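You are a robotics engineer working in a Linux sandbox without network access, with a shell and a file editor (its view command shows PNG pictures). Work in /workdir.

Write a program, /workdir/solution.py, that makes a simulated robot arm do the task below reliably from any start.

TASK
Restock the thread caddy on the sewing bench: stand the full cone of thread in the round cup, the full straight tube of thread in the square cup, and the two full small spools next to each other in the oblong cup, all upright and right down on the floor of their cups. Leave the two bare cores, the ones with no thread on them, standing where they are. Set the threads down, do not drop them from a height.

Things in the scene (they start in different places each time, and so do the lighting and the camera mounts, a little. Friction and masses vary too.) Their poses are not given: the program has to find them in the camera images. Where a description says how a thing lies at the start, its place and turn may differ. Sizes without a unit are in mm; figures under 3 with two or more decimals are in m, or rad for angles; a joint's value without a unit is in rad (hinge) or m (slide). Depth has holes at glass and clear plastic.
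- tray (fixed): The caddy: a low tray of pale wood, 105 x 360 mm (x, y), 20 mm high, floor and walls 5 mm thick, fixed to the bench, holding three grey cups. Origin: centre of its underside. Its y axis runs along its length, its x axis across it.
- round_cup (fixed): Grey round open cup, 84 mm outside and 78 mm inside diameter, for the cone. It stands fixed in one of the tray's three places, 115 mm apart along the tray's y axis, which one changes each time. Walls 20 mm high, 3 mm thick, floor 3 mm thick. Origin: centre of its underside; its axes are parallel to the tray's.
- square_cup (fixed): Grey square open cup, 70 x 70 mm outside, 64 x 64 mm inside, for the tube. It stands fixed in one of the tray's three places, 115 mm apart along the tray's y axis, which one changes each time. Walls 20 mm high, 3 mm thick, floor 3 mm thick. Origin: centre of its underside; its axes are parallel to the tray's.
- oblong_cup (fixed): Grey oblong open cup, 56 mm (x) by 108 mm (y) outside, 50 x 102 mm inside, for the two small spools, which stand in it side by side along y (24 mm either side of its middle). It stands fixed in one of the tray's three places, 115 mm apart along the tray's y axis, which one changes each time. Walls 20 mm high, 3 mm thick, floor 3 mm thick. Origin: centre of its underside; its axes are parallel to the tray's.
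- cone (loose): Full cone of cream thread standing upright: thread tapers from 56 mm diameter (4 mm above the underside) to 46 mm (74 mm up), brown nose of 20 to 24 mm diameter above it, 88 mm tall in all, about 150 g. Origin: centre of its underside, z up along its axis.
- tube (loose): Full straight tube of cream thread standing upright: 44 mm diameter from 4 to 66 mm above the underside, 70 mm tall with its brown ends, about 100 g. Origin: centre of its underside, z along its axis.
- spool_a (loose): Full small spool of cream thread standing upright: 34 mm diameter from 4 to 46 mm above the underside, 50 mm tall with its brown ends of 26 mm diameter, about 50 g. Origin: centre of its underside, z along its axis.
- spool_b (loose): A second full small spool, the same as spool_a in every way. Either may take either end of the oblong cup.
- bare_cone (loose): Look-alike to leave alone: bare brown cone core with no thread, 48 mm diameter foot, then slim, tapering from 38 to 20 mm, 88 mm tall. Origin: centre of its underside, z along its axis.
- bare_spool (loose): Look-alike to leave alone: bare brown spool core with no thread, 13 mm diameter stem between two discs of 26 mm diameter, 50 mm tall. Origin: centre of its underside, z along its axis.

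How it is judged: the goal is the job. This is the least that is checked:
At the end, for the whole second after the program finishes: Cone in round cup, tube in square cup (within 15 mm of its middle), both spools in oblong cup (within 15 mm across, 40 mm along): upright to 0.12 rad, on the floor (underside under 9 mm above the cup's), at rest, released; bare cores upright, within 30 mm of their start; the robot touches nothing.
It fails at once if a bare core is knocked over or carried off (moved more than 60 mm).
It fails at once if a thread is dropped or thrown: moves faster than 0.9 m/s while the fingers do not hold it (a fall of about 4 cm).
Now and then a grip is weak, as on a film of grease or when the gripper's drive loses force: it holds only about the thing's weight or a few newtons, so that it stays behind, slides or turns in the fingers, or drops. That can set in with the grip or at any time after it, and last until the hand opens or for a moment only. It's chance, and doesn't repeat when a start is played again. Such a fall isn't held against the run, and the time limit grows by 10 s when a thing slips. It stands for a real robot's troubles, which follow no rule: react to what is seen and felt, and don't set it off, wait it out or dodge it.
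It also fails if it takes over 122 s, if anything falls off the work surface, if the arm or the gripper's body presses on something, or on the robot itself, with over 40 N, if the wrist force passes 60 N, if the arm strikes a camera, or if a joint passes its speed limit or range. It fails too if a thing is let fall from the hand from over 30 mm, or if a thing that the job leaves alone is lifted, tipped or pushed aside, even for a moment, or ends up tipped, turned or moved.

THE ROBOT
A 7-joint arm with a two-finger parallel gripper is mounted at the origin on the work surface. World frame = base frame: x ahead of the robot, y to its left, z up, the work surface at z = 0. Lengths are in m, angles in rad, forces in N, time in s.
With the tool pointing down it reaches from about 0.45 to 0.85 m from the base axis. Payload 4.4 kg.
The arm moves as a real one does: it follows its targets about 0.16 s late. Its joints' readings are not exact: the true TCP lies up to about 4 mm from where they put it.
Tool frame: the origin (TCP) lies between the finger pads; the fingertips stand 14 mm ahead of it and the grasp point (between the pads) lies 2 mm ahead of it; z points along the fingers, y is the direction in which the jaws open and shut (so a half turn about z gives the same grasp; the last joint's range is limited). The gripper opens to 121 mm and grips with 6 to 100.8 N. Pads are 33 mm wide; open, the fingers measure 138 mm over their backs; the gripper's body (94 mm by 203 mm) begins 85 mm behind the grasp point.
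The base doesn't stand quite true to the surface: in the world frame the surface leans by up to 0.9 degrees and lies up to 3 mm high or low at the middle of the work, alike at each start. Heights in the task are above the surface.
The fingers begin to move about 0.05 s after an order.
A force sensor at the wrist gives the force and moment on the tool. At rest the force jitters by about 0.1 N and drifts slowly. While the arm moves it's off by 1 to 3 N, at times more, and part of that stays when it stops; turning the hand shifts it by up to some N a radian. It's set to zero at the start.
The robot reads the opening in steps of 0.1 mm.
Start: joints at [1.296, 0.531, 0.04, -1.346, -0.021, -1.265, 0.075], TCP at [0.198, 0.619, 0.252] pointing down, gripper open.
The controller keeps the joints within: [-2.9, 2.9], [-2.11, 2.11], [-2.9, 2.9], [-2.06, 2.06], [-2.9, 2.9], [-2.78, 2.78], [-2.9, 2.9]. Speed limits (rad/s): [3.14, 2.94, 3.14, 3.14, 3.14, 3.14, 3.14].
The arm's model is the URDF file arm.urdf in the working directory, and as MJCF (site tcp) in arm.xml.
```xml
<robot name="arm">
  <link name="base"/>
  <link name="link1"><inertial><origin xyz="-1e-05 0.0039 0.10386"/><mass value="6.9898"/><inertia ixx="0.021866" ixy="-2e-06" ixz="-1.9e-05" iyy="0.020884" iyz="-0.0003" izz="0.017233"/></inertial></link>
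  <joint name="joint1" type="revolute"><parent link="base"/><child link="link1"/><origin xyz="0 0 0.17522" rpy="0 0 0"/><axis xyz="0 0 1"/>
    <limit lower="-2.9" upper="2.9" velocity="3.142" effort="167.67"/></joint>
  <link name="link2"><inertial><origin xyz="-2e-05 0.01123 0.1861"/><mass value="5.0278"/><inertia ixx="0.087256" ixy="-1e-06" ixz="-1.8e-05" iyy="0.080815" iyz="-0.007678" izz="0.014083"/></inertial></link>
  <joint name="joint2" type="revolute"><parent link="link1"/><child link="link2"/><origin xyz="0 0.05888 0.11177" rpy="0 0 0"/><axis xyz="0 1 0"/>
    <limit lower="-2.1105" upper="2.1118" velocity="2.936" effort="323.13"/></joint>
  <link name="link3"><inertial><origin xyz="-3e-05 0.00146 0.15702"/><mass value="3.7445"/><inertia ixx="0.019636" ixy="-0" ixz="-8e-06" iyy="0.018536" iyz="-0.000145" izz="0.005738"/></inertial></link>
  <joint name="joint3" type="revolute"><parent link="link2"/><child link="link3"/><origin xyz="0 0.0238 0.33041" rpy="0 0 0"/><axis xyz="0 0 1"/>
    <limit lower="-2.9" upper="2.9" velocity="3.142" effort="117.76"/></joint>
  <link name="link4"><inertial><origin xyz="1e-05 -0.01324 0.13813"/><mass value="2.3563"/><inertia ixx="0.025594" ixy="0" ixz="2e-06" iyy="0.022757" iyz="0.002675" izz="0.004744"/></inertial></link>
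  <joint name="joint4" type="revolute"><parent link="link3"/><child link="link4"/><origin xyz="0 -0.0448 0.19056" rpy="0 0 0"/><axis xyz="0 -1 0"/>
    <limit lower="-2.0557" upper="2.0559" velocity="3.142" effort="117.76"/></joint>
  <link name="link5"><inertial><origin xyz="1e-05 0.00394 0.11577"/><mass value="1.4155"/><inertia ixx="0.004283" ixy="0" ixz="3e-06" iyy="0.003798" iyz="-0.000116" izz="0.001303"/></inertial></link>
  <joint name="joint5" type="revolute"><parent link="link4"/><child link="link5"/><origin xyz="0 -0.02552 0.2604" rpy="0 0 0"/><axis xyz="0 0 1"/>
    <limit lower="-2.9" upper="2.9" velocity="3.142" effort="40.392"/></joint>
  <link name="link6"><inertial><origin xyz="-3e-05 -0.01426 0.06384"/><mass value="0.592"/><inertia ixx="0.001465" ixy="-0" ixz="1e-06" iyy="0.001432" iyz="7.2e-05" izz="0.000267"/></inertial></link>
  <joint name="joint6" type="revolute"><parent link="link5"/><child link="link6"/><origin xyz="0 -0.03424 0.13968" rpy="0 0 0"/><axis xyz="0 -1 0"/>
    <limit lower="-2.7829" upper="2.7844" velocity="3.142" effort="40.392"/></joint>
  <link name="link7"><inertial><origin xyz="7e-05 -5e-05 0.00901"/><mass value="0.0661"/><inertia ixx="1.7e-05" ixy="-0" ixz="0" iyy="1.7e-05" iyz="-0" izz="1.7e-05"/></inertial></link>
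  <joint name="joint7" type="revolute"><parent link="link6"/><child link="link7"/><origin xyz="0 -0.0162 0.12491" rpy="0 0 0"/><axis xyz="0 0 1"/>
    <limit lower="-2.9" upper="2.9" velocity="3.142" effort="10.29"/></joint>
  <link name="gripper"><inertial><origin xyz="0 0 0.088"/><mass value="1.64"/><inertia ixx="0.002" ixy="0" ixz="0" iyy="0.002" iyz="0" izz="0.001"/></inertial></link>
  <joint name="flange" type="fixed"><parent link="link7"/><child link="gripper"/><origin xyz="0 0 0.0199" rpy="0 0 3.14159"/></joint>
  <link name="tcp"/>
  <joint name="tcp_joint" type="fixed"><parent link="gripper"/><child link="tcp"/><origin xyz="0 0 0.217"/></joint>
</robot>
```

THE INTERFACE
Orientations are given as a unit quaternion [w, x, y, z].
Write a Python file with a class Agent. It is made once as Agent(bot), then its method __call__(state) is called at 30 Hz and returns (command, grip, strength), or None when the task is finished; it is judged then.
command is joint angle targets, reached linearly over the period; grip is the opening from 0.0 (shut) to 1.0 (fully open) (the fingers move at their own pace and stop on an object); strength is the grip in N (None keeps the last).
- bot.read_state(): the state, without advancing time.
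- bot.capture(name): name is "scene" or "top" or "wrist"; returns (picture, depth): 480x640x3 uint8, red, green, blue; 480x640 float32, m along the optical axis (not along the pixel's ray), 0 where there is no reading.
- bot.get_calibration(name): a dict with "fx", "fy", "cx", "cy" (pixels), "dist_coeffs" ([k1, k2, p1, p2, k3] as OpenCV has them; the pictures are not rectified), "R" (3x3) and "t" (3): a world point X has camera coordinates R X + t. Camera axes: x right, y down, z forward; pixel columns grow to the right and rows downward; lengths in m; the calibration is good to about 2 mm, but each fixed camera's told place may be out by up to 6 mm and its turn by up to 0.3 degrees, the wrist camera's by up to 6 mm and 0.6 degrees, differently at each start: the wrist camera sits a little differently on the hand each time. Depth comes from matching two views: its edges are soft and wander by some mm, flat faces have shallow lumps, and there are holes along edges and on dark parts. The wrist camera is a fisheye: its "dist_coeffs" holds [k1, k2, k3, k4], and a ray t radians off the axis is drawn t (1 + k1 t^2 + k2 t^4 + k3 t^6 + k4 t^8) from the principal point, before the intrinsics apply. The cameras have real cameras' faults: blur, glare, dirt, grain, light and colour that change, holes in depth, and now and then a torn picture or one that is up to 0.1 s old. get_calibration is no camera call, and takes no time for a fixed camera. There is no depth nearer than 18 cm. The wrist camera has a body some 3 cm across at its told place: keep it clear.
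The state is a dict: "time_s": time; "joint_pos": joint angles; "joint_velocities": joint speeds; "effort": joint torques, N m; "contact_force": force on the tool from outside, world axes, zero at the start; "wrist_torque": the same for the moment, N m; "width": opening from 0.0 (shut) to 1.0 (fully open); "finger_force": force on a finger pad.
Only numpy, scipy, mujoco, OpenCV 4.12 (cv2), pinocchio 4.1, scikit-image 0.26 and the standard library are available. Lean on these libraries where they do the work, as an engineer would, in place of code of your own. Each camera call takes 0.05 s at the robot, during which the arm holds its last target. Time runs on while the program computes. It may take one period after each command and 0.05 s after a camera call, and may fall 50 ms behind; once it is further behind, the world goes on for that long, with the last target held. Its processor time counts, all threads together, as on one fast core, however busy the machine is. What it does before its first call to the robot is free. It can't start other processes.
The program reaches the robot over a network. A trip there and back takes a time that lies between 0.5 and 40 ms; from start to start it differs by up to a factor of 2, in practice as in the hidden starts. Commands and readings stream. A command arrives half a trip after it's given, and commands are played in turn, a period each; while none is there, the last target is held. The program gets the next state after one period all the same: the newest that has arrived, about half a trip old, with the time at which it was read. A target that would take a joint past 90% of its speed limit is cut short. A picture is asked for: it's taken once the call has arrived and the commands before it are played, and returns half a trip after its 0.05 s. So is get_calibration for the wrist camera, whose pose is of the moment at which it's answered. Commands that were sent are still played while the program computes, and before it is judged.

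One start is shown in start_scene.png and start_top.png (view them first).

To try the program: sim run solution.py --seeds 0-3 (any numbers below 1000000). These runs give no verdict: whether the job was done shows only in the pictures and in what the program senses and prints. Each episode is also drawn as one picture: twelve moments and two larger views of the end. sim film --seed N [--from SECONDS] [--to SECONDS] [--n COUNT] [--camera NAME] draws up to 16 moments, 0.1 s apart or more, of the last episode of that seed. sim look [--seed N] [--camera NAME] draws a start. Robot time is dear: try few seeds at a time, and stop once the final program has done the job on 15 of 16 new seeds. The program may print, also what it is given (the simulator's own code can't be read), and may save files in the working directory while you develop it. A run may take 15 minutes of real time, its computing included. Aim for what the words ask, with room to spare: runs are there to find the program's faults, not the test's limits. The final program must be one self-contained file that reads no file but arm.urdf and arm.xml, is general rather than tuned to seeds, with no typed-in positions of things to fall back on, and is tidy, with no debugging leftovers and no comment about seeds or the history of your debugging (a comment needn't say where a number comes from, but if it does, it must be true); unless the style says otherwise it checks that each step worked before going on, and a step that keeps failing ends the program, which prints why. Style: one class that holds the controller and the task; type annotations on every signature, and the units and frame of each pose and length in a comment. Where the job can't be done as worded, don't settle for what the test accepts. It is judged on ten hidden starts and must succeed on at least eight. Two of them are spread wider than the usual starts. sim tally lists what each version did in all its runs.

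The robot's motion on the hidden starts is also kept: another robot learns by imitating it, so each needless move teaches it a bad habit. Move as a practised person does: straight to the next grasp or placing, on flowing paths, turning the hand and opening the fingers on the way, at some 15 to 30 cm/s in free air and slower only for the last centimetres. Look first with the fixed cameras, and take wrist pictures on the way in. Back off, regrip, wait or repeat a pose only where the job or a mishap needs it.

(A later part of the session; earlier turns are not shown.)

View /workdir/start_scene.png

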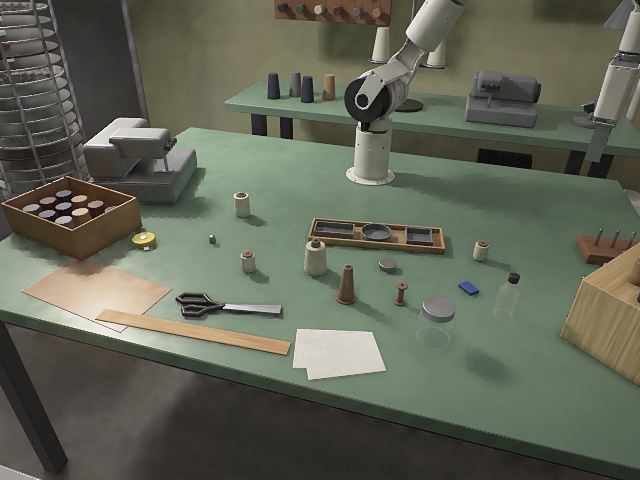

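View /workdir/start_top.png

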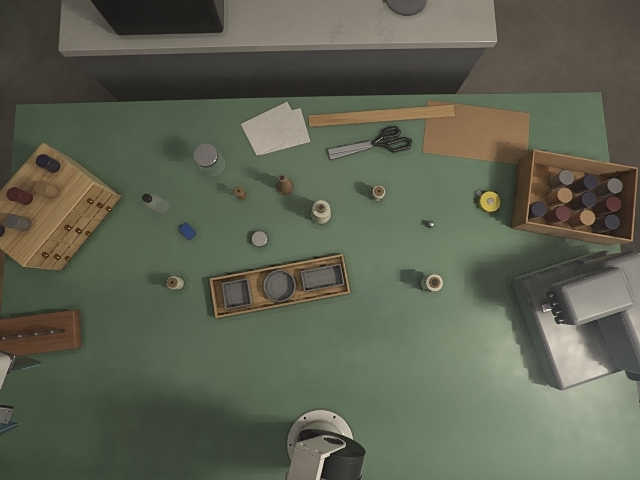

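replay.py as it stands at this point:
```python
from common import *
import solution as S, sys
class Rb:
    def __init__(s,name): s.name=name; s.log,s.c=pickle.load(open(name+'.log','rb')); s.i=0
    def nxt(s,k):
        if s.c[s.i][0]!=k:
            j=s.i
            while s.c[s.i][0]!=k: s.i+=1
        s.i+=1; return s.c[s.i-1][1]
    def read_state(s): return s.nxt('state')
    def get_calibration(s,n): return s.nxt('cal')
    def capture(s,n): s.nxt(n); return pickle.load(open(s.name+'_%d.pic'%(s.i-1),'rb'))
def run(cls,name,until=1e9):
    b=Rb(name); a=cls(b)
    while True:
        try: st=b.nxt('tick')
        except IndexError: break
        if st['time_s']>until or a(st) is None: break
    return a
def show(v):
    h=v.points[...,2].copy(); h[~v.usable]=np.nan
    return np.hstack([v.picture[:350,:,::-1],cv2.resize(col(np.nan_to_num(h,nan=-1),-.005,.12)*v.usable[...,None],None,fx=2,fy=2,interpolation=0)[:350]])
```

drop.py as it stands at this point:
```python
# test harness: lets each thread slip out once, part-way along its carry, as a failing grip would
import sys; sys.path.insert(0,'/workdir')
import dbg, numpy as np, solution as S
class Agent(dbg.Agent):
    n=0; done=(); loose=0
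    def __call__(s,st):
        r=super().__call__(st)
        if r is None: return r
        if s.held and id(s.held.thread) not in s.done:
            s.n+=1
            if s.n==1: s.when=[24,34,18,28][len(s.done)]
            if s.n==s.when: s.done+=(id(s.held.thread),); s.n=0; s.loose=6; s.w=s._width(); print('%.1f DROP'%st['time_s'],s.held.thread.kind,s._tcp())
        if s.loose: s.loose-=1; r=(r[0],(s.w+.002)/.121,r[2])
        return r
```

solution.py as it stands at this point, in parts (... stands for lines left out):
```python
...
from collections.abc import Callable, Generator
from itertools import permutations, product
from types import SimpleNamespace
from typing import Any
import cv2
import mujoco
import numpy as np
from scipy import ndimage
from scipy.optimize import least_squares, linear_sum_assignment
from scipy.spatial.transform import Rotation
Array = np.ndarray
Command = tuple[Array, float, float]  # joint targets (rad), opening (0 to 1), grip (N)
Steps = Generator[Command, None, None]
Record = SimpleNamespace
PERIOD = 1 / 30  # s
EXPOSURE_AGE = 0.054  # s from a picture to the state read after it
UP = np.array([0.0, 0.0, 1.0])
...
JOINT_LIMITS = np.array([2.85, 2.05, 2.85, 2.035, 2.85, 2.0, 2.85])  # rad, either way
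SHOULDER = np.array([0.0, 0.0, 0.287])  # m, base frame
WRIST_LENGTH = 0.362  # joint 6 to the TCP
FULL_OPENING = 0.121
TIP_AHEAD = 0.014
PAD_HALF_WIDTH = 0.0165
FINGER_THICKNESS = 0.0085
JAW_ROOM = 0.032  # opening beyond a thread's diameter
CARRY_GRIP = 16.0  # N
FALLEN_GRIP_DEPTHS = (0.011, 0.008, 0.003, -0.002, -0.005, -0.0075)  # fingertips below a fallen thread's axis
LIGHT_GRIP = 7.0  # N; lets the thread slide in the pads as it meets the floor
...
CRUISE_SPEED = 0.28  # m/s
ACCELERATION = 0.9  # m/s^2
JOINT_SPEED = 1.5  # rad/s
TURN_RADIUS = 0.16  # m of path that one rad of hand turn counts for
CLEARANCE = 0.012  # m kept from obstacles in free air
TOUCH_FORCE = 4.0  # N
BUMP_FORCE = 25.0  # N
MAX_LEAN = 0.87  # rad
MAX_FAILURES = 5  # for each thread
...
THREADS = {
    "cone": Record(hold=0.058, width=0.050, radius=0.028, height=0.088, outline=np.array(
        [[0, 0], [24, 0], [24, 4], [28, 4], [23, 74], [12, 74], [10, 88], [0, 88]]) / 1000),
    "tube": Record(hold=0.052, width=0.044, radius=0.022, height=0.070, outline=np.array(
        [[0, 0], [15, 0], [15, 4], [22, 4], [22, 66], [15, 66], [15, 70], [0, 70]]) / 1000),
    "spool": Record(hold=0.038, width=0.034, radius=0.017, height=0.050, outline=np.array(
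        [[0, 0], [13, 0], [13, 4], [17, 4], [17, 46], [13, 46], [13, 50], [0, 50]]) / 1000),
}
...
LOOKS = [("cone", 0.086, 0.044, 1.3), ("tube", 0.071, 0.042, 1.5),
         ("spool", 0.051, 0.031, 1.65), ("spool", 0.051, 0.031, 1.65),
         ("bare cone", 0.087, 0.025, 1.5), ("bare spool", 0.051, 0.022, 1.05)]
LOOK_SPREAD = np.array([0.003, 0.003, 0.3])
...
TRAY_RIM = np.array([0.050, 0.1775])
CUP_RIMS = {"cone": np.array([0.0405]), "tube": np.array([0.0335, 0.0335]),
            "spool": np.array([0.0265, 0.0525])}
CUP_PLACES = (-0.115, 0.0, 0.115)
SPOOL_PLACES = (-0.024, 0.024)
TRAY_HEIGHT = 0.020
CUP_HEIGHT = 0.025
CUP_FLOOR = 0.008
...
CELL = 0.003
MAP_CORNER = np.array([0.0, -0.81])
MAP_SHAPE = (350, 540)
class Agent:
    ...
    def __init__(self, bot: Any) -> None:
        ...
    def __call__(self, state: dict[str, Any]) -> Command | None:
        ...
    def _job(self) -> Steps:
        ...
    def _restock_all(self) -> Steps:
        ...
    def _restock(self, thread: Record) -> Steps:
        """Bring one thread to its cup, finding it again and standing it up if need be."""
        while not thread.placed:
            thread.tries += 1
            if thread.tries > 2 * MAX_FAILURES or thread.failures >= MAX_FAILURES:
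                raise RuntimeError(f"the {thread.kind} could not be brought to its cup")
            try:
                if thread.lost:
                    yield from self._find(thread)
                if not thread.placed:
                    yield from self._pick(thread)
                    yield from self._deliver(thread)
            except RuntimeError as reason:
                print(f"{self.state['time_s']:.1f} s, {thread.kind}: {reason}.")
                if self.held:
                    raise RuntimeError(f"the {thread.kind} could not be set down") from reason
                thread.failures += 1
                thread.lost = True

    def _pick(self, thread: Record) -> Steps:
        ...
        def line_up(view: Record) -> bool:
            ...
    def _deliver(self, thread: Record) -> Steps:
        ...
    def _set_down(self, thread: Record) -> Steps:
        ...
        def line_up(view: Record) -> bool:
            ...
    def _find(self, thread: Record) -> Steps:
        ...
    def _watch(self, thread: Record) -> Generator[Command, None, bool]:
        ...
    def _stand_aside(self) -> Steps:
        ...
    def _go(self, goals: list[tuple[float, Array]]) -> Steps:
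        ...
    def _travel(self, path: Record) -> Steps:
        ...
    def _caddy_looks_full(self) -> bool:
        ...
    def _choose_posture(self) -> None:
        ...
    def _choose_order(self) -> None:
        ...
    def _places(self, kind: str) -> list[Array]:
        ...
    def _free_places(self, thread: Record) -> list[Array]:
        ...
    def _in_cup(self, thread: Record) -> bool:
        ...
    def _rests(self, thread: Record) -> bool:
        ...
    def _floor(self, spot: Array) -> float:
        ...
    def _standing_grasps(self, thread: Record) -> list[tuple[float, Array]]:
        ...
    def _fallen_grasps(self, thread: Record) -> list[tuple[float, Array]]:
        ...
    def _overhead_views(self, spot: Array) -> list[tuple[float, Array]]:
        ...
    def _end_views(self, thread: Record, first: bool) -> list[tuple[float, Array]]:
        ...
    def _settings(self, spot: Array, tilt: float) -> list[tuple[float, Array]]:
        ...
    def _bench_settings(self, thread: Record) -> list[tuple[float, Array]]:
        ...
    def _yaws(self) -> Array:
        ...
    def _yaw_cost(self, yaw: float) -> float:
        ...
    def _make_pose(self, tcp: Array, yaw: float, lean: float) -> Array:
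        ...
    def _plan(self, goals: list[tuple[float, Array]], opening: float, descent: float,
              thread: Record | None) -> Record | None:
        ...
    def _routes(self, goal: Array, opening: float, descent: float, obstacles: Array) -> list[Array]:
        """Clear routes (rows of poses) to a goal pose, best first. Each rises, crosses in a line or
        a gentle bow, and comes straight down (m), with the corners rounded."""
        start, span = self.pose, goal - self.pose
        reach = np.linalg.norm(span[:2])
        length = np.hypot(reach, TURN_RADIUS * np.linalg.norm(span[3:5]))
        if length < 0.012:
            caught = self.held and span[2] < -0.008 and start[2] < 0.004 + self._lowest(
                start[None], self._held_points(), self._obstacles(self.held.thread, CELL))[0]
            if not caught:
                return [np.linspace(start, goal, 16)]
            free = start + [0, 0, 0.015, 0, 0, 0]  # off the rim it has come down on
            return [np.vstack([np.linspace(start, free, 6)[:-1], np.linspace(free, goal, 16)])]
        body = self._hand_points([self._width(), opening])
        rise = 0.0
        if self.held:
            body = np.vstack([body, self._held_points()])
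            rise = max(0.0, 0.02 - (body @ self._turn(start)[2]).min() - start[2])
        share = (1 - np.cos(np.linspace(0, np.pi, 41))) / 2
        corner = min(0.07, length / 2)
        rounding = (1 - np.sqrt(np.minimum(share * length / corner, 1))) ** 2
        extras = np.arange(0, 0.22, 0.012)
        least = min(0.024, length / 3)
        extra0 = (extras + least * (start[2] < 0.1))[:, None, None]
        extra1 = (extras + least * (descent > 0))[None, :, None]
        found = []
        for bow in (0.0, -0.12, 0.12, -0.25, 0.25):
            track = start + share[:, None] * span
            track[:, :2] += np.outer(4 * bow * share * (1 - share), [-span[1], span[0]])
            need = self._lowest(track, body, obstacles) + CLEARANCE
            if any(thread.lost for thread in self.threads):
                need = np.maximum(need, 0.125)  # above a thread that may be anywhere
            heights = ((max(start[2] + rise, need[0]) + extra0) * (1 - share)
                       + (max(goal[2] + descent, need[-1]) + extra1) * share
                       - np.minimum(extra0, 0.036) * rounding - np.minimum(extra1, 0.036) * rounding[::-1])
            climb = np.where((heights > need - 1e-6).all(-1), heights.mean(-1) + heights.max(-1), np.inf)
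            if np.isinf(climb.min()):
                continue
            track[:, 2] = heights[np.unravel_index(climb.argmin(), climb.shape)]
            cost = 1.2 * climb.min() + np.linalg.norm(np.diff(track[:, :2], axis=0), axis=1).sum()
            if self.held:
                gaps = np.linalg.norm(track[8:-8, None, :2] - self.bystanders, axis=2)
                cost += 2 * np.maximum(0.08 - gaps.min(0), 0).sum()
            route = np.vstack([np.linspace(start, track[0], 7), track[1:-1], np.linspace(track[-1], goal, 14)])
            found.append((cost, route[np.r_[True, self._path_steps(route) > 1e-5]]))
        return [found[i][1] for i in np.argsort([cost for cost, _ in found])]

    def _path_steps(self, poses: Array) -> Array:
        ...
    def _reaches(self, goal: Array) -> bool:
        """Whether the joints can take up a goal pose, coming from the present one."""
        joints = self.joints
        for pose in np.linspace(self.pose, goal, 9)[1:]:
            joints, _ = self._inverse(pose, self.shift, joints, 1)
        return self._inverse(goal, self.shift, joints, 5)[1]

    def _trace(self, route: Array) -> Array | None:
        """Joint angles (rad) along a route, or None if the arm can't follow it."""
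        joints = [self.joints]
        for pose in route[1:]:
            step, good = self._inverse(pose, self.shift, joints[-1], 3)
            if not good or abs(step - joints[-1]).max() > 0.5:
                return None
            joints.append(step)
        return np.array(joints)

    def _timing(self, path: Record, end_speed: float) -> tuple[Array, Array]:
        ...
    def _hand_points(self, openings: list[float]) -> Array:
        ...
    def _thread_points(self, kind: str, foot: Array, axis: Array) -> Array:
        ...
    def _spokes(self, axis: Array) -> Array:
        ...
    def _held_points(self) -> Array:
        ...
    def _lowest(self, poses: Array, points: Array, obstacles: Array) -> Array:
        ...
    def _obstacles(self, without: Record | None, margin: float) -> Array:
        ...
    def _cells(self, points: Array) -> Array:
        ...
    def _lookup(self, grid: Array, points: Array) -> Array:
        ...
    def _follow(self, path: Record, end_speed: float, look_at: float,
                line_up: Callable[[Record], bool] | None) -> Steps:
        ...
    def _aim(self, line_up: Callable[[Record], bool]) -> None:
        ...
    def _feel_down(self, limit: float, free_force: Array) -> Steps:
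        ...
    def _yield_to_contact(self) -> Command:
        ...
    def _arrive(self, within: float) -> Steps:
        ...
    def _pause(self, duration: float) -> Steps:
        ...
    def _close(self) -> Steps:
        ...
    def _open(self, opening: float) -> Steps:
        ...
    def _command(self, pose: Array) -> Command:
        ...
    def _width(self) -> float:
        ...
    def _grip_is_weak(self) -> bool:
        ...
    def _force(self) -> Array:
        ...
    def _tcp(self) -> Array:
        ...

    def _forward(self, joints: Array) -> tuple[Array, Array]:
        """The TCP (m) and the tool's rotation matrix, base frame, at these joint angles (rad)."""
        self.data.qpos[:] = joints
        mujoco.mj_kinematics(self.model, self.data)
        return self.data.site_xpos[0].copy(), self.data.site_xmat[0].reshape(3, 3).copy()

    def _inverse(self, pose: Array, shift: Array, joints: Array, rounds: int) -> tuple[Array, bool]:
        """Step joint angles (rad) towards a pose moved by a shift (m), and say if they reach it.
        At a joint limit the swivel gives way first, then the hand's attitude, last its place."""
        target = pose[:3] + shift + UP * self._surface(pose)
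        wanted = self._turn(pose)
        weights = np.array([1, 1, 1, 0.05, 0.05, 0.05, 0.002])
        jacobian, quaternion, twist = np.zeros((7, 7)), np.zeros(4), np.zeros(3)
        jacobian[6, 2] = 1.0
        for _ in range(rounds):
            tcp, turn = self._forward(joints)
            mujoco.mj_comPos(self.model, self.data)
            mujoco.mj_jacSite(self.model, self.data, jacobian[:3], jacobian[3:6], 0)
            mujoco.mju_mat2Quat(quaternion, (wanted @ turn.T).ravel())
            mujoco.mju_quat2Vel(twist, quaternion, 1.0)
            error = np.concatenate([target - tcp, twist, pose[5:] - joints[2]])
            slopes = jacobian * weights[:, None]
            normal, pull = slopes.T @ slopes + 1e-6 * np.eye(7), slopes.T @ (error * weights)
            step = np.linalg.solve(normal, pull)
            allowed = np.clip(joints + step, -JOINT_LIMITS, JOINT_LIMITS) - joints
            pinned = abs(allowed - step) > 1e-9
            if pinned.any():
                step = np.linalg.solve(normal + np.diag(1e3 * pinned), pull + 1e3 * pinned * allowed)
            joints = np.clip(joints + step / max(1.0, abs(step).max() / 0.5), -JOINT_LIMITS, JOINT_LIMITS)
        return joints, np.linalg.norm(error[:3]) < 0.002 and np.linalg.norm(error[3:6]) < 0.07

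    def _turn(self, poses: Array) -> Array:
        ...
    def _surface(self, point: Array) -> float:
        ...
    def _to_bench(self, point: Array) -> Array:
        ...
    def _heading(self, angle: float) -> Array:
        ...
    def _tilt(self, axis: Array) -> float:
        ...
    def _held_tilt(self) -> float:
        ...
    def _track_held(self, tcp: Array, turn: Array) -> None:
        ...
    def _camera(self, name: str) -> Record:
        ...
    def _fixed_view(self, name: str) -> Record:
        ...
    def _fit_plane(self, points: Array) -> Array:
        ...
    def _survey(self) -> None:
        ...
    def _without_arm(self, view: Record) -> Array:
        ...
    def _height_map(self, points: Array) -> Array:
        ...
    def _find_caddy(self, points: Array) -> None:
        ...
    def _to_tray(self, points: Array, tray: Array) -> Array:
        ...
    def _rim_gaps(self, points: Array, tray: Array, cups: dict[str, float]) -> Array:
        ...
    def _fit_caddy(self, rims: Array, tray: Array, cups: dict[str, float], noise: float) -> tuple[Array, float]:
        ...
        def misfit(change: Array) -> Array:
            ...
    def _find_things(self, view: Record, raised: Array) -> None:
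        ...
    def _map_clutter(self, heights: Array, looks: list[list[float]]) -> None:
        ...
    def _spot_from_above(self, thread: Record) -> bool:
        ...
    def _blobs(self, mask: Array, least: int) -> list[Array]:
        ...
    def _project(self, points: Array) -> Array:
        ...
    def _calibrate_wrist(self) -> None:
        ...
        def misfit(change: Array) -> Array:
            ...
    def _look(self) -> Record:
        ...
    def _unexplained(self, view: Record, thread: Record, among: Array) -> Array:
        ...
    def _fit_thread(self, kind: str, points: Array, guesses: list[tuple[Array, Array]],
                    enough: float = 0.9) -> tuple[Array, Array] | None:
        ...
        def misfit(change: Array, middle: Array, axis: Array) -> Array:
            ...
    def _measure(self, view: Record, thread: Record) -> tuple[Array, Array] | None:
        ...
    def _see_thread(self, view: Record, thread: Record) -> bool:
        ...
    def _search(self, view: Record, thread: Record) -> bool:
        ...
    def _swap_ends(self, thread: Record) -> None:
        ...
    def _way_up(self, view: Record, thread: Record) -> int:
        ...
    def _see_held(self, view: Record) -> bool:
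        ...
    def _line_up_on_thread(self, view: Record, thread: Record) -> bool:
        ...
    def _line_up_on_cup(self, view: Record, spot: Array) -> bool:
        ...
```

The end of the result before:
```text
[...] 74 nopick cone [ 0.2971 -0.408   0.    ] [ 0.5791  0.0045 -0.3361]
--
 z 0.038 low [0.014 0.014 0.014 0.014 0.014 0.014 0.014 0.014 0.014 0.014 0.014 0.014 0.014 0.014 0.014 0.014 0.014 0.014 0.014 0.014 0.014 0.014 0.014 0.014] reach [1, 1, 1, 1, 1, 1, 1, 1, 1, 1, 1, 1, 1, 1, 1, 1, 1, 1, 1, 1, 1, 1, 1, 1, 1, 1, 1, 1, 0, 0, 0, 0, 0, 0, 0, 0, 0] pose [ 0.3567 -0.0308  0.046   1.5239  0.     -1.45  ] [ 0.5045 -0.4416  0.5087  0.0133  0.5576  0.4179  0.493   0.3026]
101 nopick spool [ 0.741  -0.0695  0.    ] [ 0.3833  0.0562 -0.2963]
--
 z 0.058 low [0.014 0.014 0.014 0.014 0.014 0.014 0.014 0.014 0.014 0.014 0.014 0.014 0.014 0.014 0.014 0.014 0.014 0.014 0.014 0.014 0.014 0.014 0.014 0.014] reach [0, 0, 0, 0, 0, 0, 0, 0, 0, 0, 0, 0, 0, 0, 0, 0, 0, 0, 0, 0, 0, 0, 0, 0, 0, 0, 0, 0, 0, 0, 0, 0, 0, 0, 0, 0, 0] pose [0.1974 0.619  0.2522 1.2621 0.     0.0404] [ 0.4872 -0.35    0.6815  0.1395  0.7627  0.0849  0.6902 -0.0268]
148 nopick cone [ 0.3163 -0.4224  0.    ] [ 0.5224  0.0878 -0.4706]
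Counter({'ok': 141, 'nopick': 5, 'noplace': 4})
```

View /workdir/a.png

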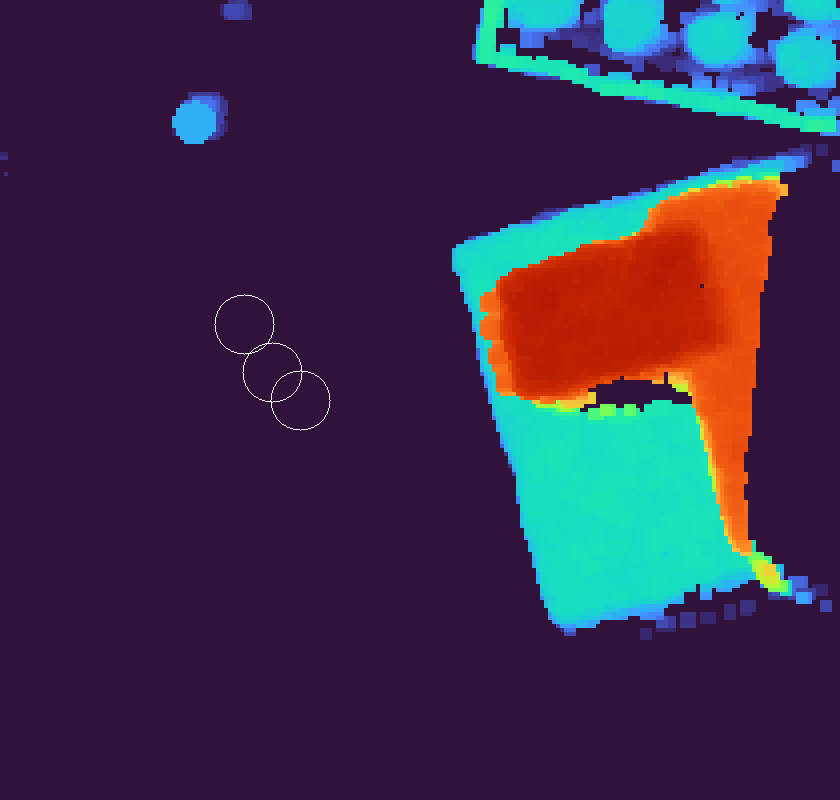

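```bash
cd /workdir; python - <<'E'
s=open('solution.py').read()
def rep(a,b):
    global s
    assert s.count(a)==1,(s.count(a),a); s=s.replace(a,b)
rep('''        """Whether the joints can take up a goal pose, coming from the present one."""
        joints = self.joints
        for pose in np.linspace(self.pose, goal, 9)[1:]:
            joints, _ = self._inverse(pose, self.shift, joints, 1)
        return self._inverse(goal, self.shift, joints, 5)[1]
''','''        """Whether the joints can take up a goal pose, swinging round the base from the present one."""
        polar = [np.r_[np.hypot(*pose[:2]), np.arctan2(pose[1], pose[0]), pose[2:]] for pose in (self.pose, goal)]
        joints = self.joints
        for radius, bearing, *rest in np.linspace(*polar, 11)[1:]:
            joints, _ = self._inverse(np.r_[radius * self._heading(bearing), rest], self.shift, joints, 1)
        return self._inverse(goal, self.shift, joints, 5)[1] < 0.07
''')
rep('''            step, good = self._inverse(pose, self.shift, joints[-1], 3)
            if not good or''','''            step, miss = self._inverse(pose, self.shift, joints[-1], 3)
            if miss > 0.1 or''')
rep("rounds: int) -> tuple[Array, bool]:","rounds: int) -> tuple[Array, float]:")
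rep('''(m), and say if they reach it.
        At a joint limit the swivel gives way first, then the hand's attitude, last its place."""''','''(m). At a joint limit the swivel
        gives way first, then the hand's attitude. Also gives the attitude's error (rad), which is
        infinite if even the place is missed."""''')
rep("        return joints, np.linalg.norm(error[:3]) < 0.002 and np.linalg.norm(error[3:6]) < 0.07","        return joints, np.linalg.norm(error[3:6]) if np.linalg.norm(error[:3]) < 0.003 else np.inf")
rep('''            if self.held:
                gaps =''','''            radii = np.linalg.norm(track[:, :2], axis=1)
            cost += 4 * max(0.0, min(0.46, radii[0], radii[-1]) - radii.min())  # the arm is cramped there
            if self.held:  # a thread that slips should not fall on something that can be tipped
                gaps =''')
open('solution.py','w').write(s)
E
export OMP_NUM_THREADS=1 OPENBLAS_NUM_THREADS=1; (python fuzz.py 0 200 & python fuzz.py 1 200 > o1.txt & wait; cat o1.txt) 2>/dev/null
```

```text
tallest [np.float32(0.2040659), np.float32(0.19739833)]
46 noplace spool [0.4824 0.389  0.    ] [ 0.3283 -0.0821  0.008 ] [ 0.3934  0.0406 -0.4881] 1.2621156408705867
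64 noplace spool [ 0.7135 -0.3276  0.    ] [ 0.3443 -0.0411  0.008 ] [ 0.3947  0.0885 -0.3711] 1.2621156408705867
76 noplace tube [ 0.4625 -0.1451  0.    ] [0.3379 0.0084 0.008 ] [ 0.3888  0.1115 -0.458 ] 1.2621156408705867
101 noplace spool [ 0.741  -0.0695  0.    ] [ 0.3427 -0.0768  0.008 ] [ 0.3833  0.0562 -0.2963] 1.2621156408705867
131 spool yaw off 0.6256097985759479 [ 0.4018  0.0908 -0.4107]
131 noplace spool [0.6789 0.3688 0.    ] [ 0.3463 -0.0367  0.008 ] [ 0.4018  0.0908 -0.4107] 1.2621156408705867
Counter({'ok': 195, 'noplace': 5})
T, track mm, tilt, carry top, turn, joint speed
 [[17.1667  0.0006  0.      0.1255  0.5342  0.9913]
 [19.3733  0.0067  0.0009  0.156   2.1597  1.4924]
 [22.5667  3.8706  0.0585  0.1905  5.7596  2.1   ]]
tallest [np.float32(0.2040659), np.float32(0.19739833)]
6 spool yaw off -0.8077065682482474 [ 0.3847 -0.0511  0.499 ]
6 noplace tube [ 0.5952 -0.1199  0.    ] [0.3297 0.0499 0.008 ] [ 0.3847 -0.0511  0.499 ] 1.2621156408705867
21 noplace cone [0.4394 0.2719 0.    ] [ 0.3486 -0.011   0.008 ] [ 0.3901 -0.1183  0.3684] 1.2621156408705867
98 noplace cone [0.5546 0.227  0.    ] [0.3352 0.0059 0.008 ] [ 0.3809  0.1114 -0.409 ] 1.2621156408705867
192 spool yaw off -0.6937026424431217 [ 0.38   -0.0047  0.385 ]
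Counter({'ok': 197, 'noplace': 3})
T, track mm, tilt, carry top, turn, joint speed
 [[17.3833  0.0006  0.      0.1282  0.5252  1.0095]
 [19.5767  0.0074  0.0013  0.1656  2.1362  1.4904]
 [23.0667  1.3362  0.0648  0.1905  3.8816  1.7193]]
```

```bash
cd /workdir; sim run dbg.py --seeds 10-15 | grep -v "aim n 1 \|drawn"
```

```bash
cd /workdir; sed -i 's/\[24,34,18,28\]/[38,20,30,44]/' drop.py; sim run drop.py --seeds 16-16 | grep -v "aim n 1 "
```

```text
seed 10: ran (23.88 s, 0.17 s of it while the program computed)
  peaks (forces smoothed over 0.04 s; joint_speed as a share of its limit): {'wrist_N': 14.68, 'joint_speed': 0.24}
  printed:
      6.9 put tube True off [ 1.3 -0.5  0. ] tilt 0.009
      11.3 put cone True off [ 0.  -0.1  0. ] tilt 0.006
      16.6 put spool True off [ 1. -0.  0.] tilt 0.006
    21.1 s, spool: it did not touch down at the height expected.
      21.4 put spool True off [ 0.7 -0.2  0. ] tilt 0.003
    Done: the caddy is restocked.
    data/e1799214805211917 17 pictures
seed 11: ran (22.65 s, 0.17 s of it while the program computed)
  peaks (forces smoothed over 0.04 s; joint_speed as a share of its limit): {'wrist_N': 16.67, 'joint_speed': 0.34}
  printed:
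      6.0 put spool True off [-0.4  0.8  0. ] tilt 0.005
      11.1 put tube True off [-0.2 -0.1  0. ] tilt 0.002
      15.8 put spool True off [-0.2  0.3  0. ] tilt 0.013
      20.3 put cone True off [-0.3 -0.1  0. ] tilt 0.004
    Done: the caddy is restocked.
    data/e1799214805262696 16 pictures
seed 12: ran (23.77 s, 0.2 s of it while the program computed)
  peaks (forces smoothed over 0.04 s; joint_speed as a share of its limit): {'wrist_N': 14.09, 'joint_speed': 0.29}
  printed:
      2.2 aim n 2 dshift [-2.3 -2.1 -6.3] nudge [0. 0. 0.] 
      5.2 aim n 2 dshift [ 3.2 -4.1  2.9] nudge [ 0.4 -0.8 -0.4] tilt -0.01 w 33.5
      6.3 put spool True off [0.5 0.  0. ] tilt 0.010
      10.9 put tube True off [ 0.4 -0.   0. ] tilt 0.003
      16.0 aim n 2 dshift [ 0.1 -4.6  3.2] nudge [ 1.2  3.4 -0.1] tilt -0.01 w 48.8
      17.1 put cone True off [ 0.2 -0.2  0. ] tilt 0.004
      21.4 put spool True off [ 0.8 -0.2  0. ] tilt 0.012
    Done: the caddy is restocked.
    data/e1799214805219978 19 pictures
seed 13: ran (28.15 s, 0.26 s of it while the program computed)
  peaks (forces smoothed over 0.04 s; joint_speed as a share of its limit): {'wrist_N': 16.12, 'joint_speed': 0.27}
  printed:
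    4.5 s, cone: it slipped out of the fingers.
      5.5 watch True [0.526 0.229 0.   ] [-0.009  0.004  1.   ] True
      10.2 put cone True off [-0.5 -0.3  0. ] tilt 0.005
      15.7 put spool True off [-0.1 -0.9  0. ] tilt 0.006
      20.3 put tube True off [-0.3 -0.2  0. ] tilt 0.006
      25.8 put spool True off [-0.5 -0.   0. ] tilt 0.007
    Done: the caddy is restocked.
    data/e1799214805212003 19 pictures
seed 14: ran (23.27 s, 0.11 s of it while the program computed)
  peaks (forces smoothed over 0.04 s; joint_speed as a share of its limit): {'wrist_N': 17.46, 'joint_speed': 0.33}
  printed:
      6.4 put tube True off [ 0.1 -0.2  0. ] tilt 0.009
      10.8 put spool True off [0.6 0.1 0. ] tilt 0.002
      16.5 put spool True off [ 0.5 -0.1  0. ] tilt 0.013
      21.0 put cone True off [ 0.4 -0.3  0. ] tilt 0.006
    Done: the caddy is restocked.
    data/e1799214832266720 16 pictures
seed 15: ran (23.54 s, 0.11 s of it while the program computed)
  peaks (forces smoothed over 0.04 s; joint_speed as a share of its limit): {'wrist_N': 15.42, 'joint_speed': 0.29}
  printed:
    6.5 s, cone: it did not touch down at the height expected.
      6.8 put cone True off [0.2 0.3 0. ] tilt 0.007
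      11.9 put tube True off [0.3 0.3 0. ] tilt 0.013
      16.6 put spool True off [ 0.5 -0.4  0. ] tilt 0.017
    20.8 s, spool: it did not touch down at the height expected.
      21.1 put spool True off [0.7 0.6 0. ] tilt 0.009
    Done: the caddy is restocked.
    data/e1799214836850360 18 pictures
6 run
```

```text
seed 16: ran (80.83 s, 1.84 s of it while the program computed)
  peaks (forces smoothed over 0.04 s; joint_speed as a share of its limit): {'wrist_N': 18.22, 'joint_speed': 0.49}
  printed:
    4.1 DROP spool [0.402 0.212 0.092]
    4.6 s, spool: the grip has gone weak.
    4.8 s, spool: it slipped out of the fingers.
      5.7 watch True [0.442 0.165 0.025] [-0.022 -1.     0.007] False
      5.7 plan [ 0.44   0.039  0.08   1.548 -0.76  -0.751] 0.02 s
      7.5 watch True [0.442 0.166 0.024] [-0.049 -0.999  0.01 ] True
      7.5 plan [ 0.44   0.137  0.044  1.522 -0.    -0.751] 0.02 s
      9.3 plan [ 0.582  0.098  0.036  1.767  0.    -0.751] 0.02 s
      11.4 put spool False off [148.2  77.    8.6] tilt 1.565
      11.4 plan [ 0.583  0.098  0.027  1.792 -0.77  -0.751] 0.02 s
      13.2 plan [ 0.577  0.101  0.029  1.505  0.795 -0.751] 0.02 s
      15.8 put spool False off [147.5  38.2  -8. ] tilt 0.014
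    18.3 s, spool: the grip has gone weak.
      19.6 put spool False off [148.1  37.5  -8. ] tilt 0.008
      22.2 put spool True off [0.  0.5 0. ] tilt 0.021
    25.1 DROP spool [ 0.608 -0.017  0.087]
    25.7 s, spool: it slipped out of the fingers.
      27.6 watch True [ 0.607 -0.033  0.017] [ 0.57  -0.821 -0.011] True
      27.6 plan [ 0.623 -0.057  0.027  2.177 -0.77  -0.751] 0.02 s
      29.4 plan [ 0.613 -0.079  0.029  1.505  0.812 -0.751] 0.02 s
    32.4 s, spool: it did not touch down at the height expected.
      32.7 put spool False off [186.3 -95.1  -8. ] tilt 0.018
      37.2 put spool True off [-0.2  0.3  0. ] tilt 0.011
      39.1 aim n 2 dshift [ 2.7 -2.6 -3. ] nudge [0. 0. 0.] 
    40.9 DROP cone [ 0.471 -0.16   0.113]
    41.5 s, cone: the grip has gone weak.
    41.6 s, cone: it slipped out of the fingers.
      42.6 watch True [ 0.433 -0.104  0.033] [-0.587  0.769  0.255] False
      43.7 watch True [ 0.433 -0.103  0.033] [-0.594  0.762  0.258] False
      43.7 plan None 0.00 s
      43.7 plan [ 0.405 -0.067  0.049  2.233 -0.07  -0.751] 0.09 s
      45.4 plan [ 0.592 -0.08   0.032  1.243  0.19  -0.751] 0.02 s
      48.0 put cone False off [158.8 -36.2  20. ] tilt 1.643
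      48.6 watch True [ 0.577 -0.126  0.028] [ 0.321  0.944 -0.075] False
      48.6 plan [ 0.601 -0.055  0.136  1.243  0.58  -0.751] 0.02 s
      50.1 watch True [ 0.578 -0.126  0.028] [ 0.319  0.945 -0.07 ] True
      50.1 plan [ 0.593 -0.08   0.035  1.245  0.84  -0.751] 0.02 s
      51.4 plan [ 0.611 -0.137  0.047  1.505 -0.801 -0.751] 0.02 s
      53.9 put cone False off [192.7 -31.9  -8. ] tilt 0.003
      58.2 put cone True off [0.4 0.  0. ] tilt 0.010
    62.4 DROP tube [ 0.516 -0.22   0.11 ]
    62.9 s, tube: the grip has gone weak.
    63.1 s, tube: it slipped out of the fingers.
      64.3 watch True [ 0.56  -0.138  0.022] [0.724 0.69  0.001] False
      64.3 plan [ 0.608 -0.092  0.133  0.761  0.58  -0.751] 0.01 s
      66.1 watch True [ 0.61  -0.089  0.021] [-0.73  -0.684  0.006] False
      66.1 plan [ 0.511 -0.182  0.077  0.753 -0.76  -0.751] 0.01 s
      68.1 watch True [ 0.558 -0.136  0.022] [ 0.733  0.68  -0.003] False
      68.1 plan [ 0.587 -0.109  0.032  0.748  0.77  -0.751] 0.02 s
      70.5 plan [ 0.611 -0.137  0.039  1.505 -0.804 -0.751] 0.02 s
      73.2 put tube False off [ 178.5 -265.2   -8. ] tilt 0.010
      73.8 watch True [ 0.612 -0.126  0.   ] [0.002 0.007 1.   ] True
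      77.3 aim n 2 dshift [-0.7  3.2  3.2] nudge [ 0.7 -5.5 -1.1] tilt -0.02 w 43.3
      78.3 put tube True off [ 0.  -0.3  0. ] tilt 0.006
    Done: the caddy is restocked.
    data/e1799214870854253 71 pictures
seed 16 drawn, picture: /workdir/pics/film_27_16.png
1 run
```

```bash
cd /workdir; cat > v.py <<'E'
from replay import *
def tr(n,t0,t1):
    log,c=pickle.load(open(n+'.log','rb')); print(n)
    for l in log:
        st=l[0]
        if t0<st['time_s']<t1: print('%.2f'%st['time_s'],'z %.1f cmd %.1f'%(fk(st['joint_pos'])[0][2]*1e3,fk(l[1])[0][2]*1e3),st['contact_force'].round(1),'%.1f %.1f'%(st['width']*121,st['finger_force']))
tr('data/e1799214805211917',20.3,21.2); tr('data/e1799214836850360',5.7,6.6); tr('data/e1799214836850360',20.2,20.9); tr('data/e1799214805212003',3.3,4.4)
class A(S.Agent):
    def _follow(s,p,*a):
        s.p=p; yield from super()._follow(p,*a)
    def _feel_down(s,l,f):
        yield from super()._feel_down(l,f); print('TOUCH %.1f'%s.state['time_s'],'%.1f'%((s._tcp()[2]-s.p.poses[-1,2]-s.p.nudge[2])*1e3),'free %.1f now %.1f'%(f[2],s._force()[2]))
for n in '805211917 805262696 805219978 805212003 832266720 836850360'.split(): run(A,'data/e1799214'+n)
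E
python v.py
```

View /workdir/pics/film_27_16.png

```text
data/e1799214805211917
20.32 z 54.3 cmd 44.4 [ 0.5  0.1 -1.3] 33.4 16.0
20.35 z 52.4 cmd 43.6 [ 0.6 -0.5 -1.8] 33.4 16.0
20.38 z 50.7 cmd 42.9 [ 0.1 -0.3 -1.5] 33.5 7.0
20.42 z 49.2 cmd 42.3 [-0.2 -0.4 -1. ] 33.5 7.0
20.45 z 47.9 cmd 42.0 [-0.2 -1.  -0.5] 33.5 7.0
20.48 z 46.7 cmd 41.6 [ 0.2 -0.4 -0.6] 33.5 7.0
20.52 z 45.7 cmd 41.2 [ 0.5 -0.4 -0.4] 33.5 7.0
20.55 z 44.8 cmd 40.8 [-0.1 -0.6 -0.1] 33.5 7.0
20.58 z 44.1 cmd 40.4 [-0.3 -0.5 -0.2] 33.5 7.0
20.62 z 43.4 cmd 40.0 [ 0.1 -0.6 -0.4] 33.5 7.0
20.65 z 42.8 cmd 39.6 [ 0.1 -0.7 -0.9] 33.5 7.0
20.68 z 42.3 cmd 39.2 [-0.3 -0.2  0.6] 33.5 7.0
20.72 z 41.8 cmd 38.8 [-0.1 -0.5  0.3] 33.5 7.0
20.75 z 41.4 cmd 38.4 [-0.  -0.4 -0. ] 33.5 7.0
20.78 z 41.0 cmd 38.4 [-0.1 -0.4  0.2] 33.5 7.0
20.82 z 40.5 cmd 38.4 [-0.3 -0.5  0.5] 33.5 7.0
20.85 z 40.1 cmd 38.4 [-0.2 -0.5  0.4] 33.5 7.0
20.88 z 39.7 cmd 38.4 [-0.3 -0.4  0.4] 33.5 7.0
20.92 z 39.3 cmd 38.4 [-0.4 -0.3  0.1] 33.5 7.0
20.95 z 39.0 cmd 38.4 [-0.  -0.2  0.3] 33.5 7.0
20.98 z 38.8 cmd 38.4 [ 0.  -0.5  0.7] 33.5 7.0
21.02 z 38.7 cmd 38.4 [ 0.  -0.2  0.4] 33.5 7.0
21.05 z 38.6 cmd 38.4 [ 0.1 -0.2  0.5] 33.5 7.0
21.08 z 38.5 cmd 38.4 [ 0.  -0.3  0.7] 33.5 7.0
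21.12 z 38.5 cmd 38.4 [-0.  -0.5  0.5] 33.5 7.0
data/e1799214836850360
5.72 z 72.5 cmd 65.1 [-0.2 -0.1 -2.1] 48.9 6.9
5.76 z 71.0 cmd 64.5 [-0.4 -0.2 -1.8] 48.9 6.9
5.79 z 69.7 cmd 64.3 [-0.1  0.3 -1.4] 48.9 6.9
5.83 z 68.6 cmd 63.9 [-0.5 -0.5 -1.5] 48.9 6.9
5.86 z 67.6 cmd 63.5 [-0.4 -0.2 -2.1] 48.9 6.9
5.89 z 66.8 cmd 63.1 [-0.2  0.1 -1.5] 48.9 6.9
5.92 z 66.1 cmd 62.7 [-2.3  0.4  1.8] 48.6 7.0
5.96 z 65.5 cmd 62.3 [-0.8  0.1  1.3] 48.7 7.0
5.99 z 65.1 cmd 61.9 [-1.1  0.5  1.7] 48.8 7.0
6.03 z 64.6 cmd 61.5 [-1.3  0.7  2. ] 48.8 7.0
6.06 z 64.2 cmd 61.1 [-1.4  0.4  2.1] 48.9 7.0
6.09 z 63.7 cmd 60.7 [-1.3  0.5  1.6] 49.0 7.0
6.12 z 63.3 cmd 60.3 [-1.3  0.3  1.7] 49.0 7.0
6.16 z 62.9 cmd 60.3 [-1.3  0.2  2.1] 49.1 7.0
6.19 z 62.4 cmd 60.3 [-1.1  0.3  2.2] 49.1 7.0
6.22 z 62.0 cmd 60.3 [-1.2  0.3  2.1] 49.2 7.0
6.26 z 61.6 cmd 60.3 [-0.8  0.4  2.2] 49.2 7.0
6.29 z 61.2 cmd 60.3 [-1.1  0.3  2.2] 49.3 7.0
6.33 z 60.9 cmd 60.3 [-1.2  0.5  2.1] 49.3 7.0
6.36 z 60.7 cmd 60.3 [-1.   0.4  1.9] 49.4 7.0
6.39 z 60.6 cmd 60.3 [-1.   0.   1.7] 49.4 7.0
6.42 z 60.5 cmd 60.3 [-1.   0.2  1.9] 49.4 7.0
6.46 z 60.4 cmd 60.3 [-1.1  0.2  1.8] 49.4 7.0
6.49 z 60.4 cmd 60.3 [-1.2  0.1  2. ] 49.4 7.0
data/e1799214836850360
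20.23 z 47.8 cmd 43.4 [-0.1 -0.  -0.6] 33.6 7.0
20.26 z 47.0 cmd 43.0 [0.  0.3 0. ] 33.5 7.4
20.29 z 46.2 cmd 42.6 [ 0.   0.5 -0.5] 33.5 7.0
20.32 z 45.6 cmd 42.2 [ 0.   0.6 -0.1] 33.5 7.0
20.36 z 45.0 cmd 41.8 [-0.2  0.5 -0.5] 33.5 7.0
20.39 z 44.5 cmd 41.4 [ 0.   0.3 -0.6] 33.5 7.0
20.43 z 44.1 cmd 41.0 [-0.4  0.2  0.7] 33.5 7.0
20.46 z 43.7 cmd 40.6 [-0.4  0.3  0.5] 33.5 7.0
20.49 z 43.2 cmd 40.6 [-0.2  0.3  1.2] 33.5 7.0
20.52 z 42.8 cmd 40.6 [-0.3  0.2  1.3] 33.5 7.0
20.56 z 42.4 cmd 40.6 [-0.4 -0.1  1.2] 33.5 7.0
20.59 z 42.0 cmd 40.6 [ 0.  -0.1  1.1] 33.5 7.0
20.62 z 41.6 cmd 40.6 [0. 0. 1.] 33.5 7.0
20.66 z 41.3 cmd 40.6 [-0.2 -0.3  1.2] 33.5 7.0
20.69 z 41.1 cmd 40.6 [-0.1 -0.   1. ] 33.5 7.0
20.73 z 41.0 cmd 40.6 [ 0.1 -0.   0.9] 33.5 7.0
20.76 z 40.9 cmd 40.6 [ 0.1 -0.2  1. ] 33.5 7.0
20.79 z 40.8 cmd 40.6 [0.  0.  1.1] 33.5 7.0
20.82 z 40.8 cmd 40.6 [ 0.2 -0.1  1. ] 33.5 7.0
data/e1799214805212003
3.32 z 58.7 cmd 56.2 [-0.4 -0.1 -0.8] 103.7 0.0
3.35 z 57.9 cmd 56.2 [-0.1  0.1 -0.6] 101.3 0.0
3.38 z 57.5 cmd 56.2 [ 0.  -0.1 -0.3] 97.3 0.0
3.42 z 57.2 cmd 56.2 [-0.  -0.3 -0.5] 92.6 0.0
3.45 z 57.1 cmd 56.2 [ 0.3 -0.1  0. ] 87.5 0.0
3.48 z 57.0 cmd 56.2 [ 0. -0.  0.] 82.1 0.0
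3.52 z 57.0 cmd 56.2 [ 0.1 -0.1 -0. ] 76.8 0.0
3.55 z 56.9 cmd 56.2 [ 0.2 -0.2  0.1] 71.3 0.0
3.58 z 56.9 cmd 56.2 [ 0.4 -0.2  0.2] 65.8 0.0
3.62 z 56.8 cmd 56.2 [ 0.2 -0.2  0.2] 60.3 0.0
3.65 z 56.8 cmd 56.2 [ 0.4 -0.3  0.1] 54.9 0.0
3.68 z 56.7 cmd 56.2 [ 3.6 -0.3 -0.6] 49.4 4.8
3.72 z 56.7 cmd 56.2 [-0.1 -0.1  2.5] 48.9 16.1
3.75 z 56.7 cmd 56.7 [ 0.  -0.3  3.4] 48.9 16.1
3.78 z 56.7 cmd 58.2 [ 0.2 -0.2  3.3] 48.9 16.1
3.82 z 56.7 cmd 60.7 [-0.1 -0.3  3.9] 48.9 16.1
3.85 z 56.7 cmd 64.1 [-0.1 -0.1  3.8] 48.9 16.1
3.88 z 56.7 cmd 68.6 [ 0.1 -0.2  3.1] 48.9 16.1
3.92 z 56.7 cmd 74.0 [ 0.9 -0.   0.9] 48.9 16.0
3.95 z 56.9 cmd 79.3 [0.3 0.  0.4] 48.8 16.0
3.98 z 57.8 cmd 83.8 [ 0.6 -0.7  0.6] 48.6 16.0
4.02 z 59.5 cmd 87.9 [-0.2 -0.7 -1.2] 48.3 16.0
4.05 z 62.2 cmd 91.6 [-0.2 -1.  -1.2] 47.9 16.0
4.08 z 65.8 cmd 94.6 [-0.4 -0.6 -1.1] 47.4 16.0
4.12 z 70.0 cmd 97.1 [-0.2  0.4 -0.3] 46.8 16.0
4.15 z 74.5 cmd 99.1 [-0.   1.7 -0.3] 46.2 16.0
4.18 z 79.1 cmd 100.1 [-0.4  2.3 -0.1] 45.4 16.0
4.22 z 83.5 cmd 100.6 [-1.8  3.6  6.7] 44.0 14.6
4.25 z 87.7 cmd 100.6 [-0.6  2.9 -0.8] 34.4 0.0
4.28 z 91.3 cmd 100.6 [-3.2  0.9  1.1] 23.5 0.3
4.32 z 94.5 cmd 100.6 [-1.1  1.5  4.8] 19.5 16.0
4.35 z 97.0 cmd 100.6 [-0.5 -1.3  0.7] 12.7 0.0
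4.38 z 98.6 cmd 100.6 [ 0.2 -2.   0.9] 6.3 0.0
TOUCH 6.7 -2.4 free -0.7 now 13.0
TOUCH 11.1 -0.2 free -0.9 now 15.1
TOUCH 16.3 -0.1 free -0.5 now 13.2
TOUCH 21.1 -3.8 free 0.3 now 0.5
21.1 s, spool: it did not touch down at the height expected.
Done: the caddy is restocked.
TOUCH 5.8 -0.7 free -0.2 now 15.9
TOUCH 10.9 -0.4 free -0.7 now 14.9
TOUCH 15.6 -0.8 free -0.3 now 16.0
TOUCH 20.1 -0.3 free -0.3 now 18.1
Done: the caddy is restocked.
TOUCH 6.1 -0.0 free -1.0 now 15.0
TOUCH 10.7 0.1 free -1.1 now 14.7
TOUCH 16.9 -1.4 free -2.0 now 2.0
TOUCH 21.1 0.2 free 0.6 now 15.1
Done: the caddy is restocked.
4.5 s, cone: it slipped out of the fingers.
TOUCH 9.9 -0.1 free -2.0 now 13.3
TOUCH 15.4 -0.2 free -0.2 now 15.6
TOUCH 20.0 0.1 free -0.0 now 15.0
TOUCH 25.5 0.8 free -0.9 now 16.4
Done: the caddy is restocked.
TOUCH 6.2 0.1 free -0.8 now 15.8
TOUCH 10.6 -0.2 free -0.5 now 16.2
TOUCH 16.3 -0.3 free 0.2 now 14.5
TOUCH 20.7 -0.3 free -0.8 now 18.0
Done: the caddy is restocked.
TOUCH 6.5 -3.9 free -0.6 now 2.0
6.5 s, cone: it did not touch down at the height expected.
TOUCH 11.7 -0.6 free 0.0 now 16.3
TOUCH 16.4 -0.6 free -0.3 now 15.9
TOUCH 20.8 -3.8 free -1.1 now 1.0
20.8 s, spool: it did not touch down at the height expected.
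Done: the caddy is restocked.
```

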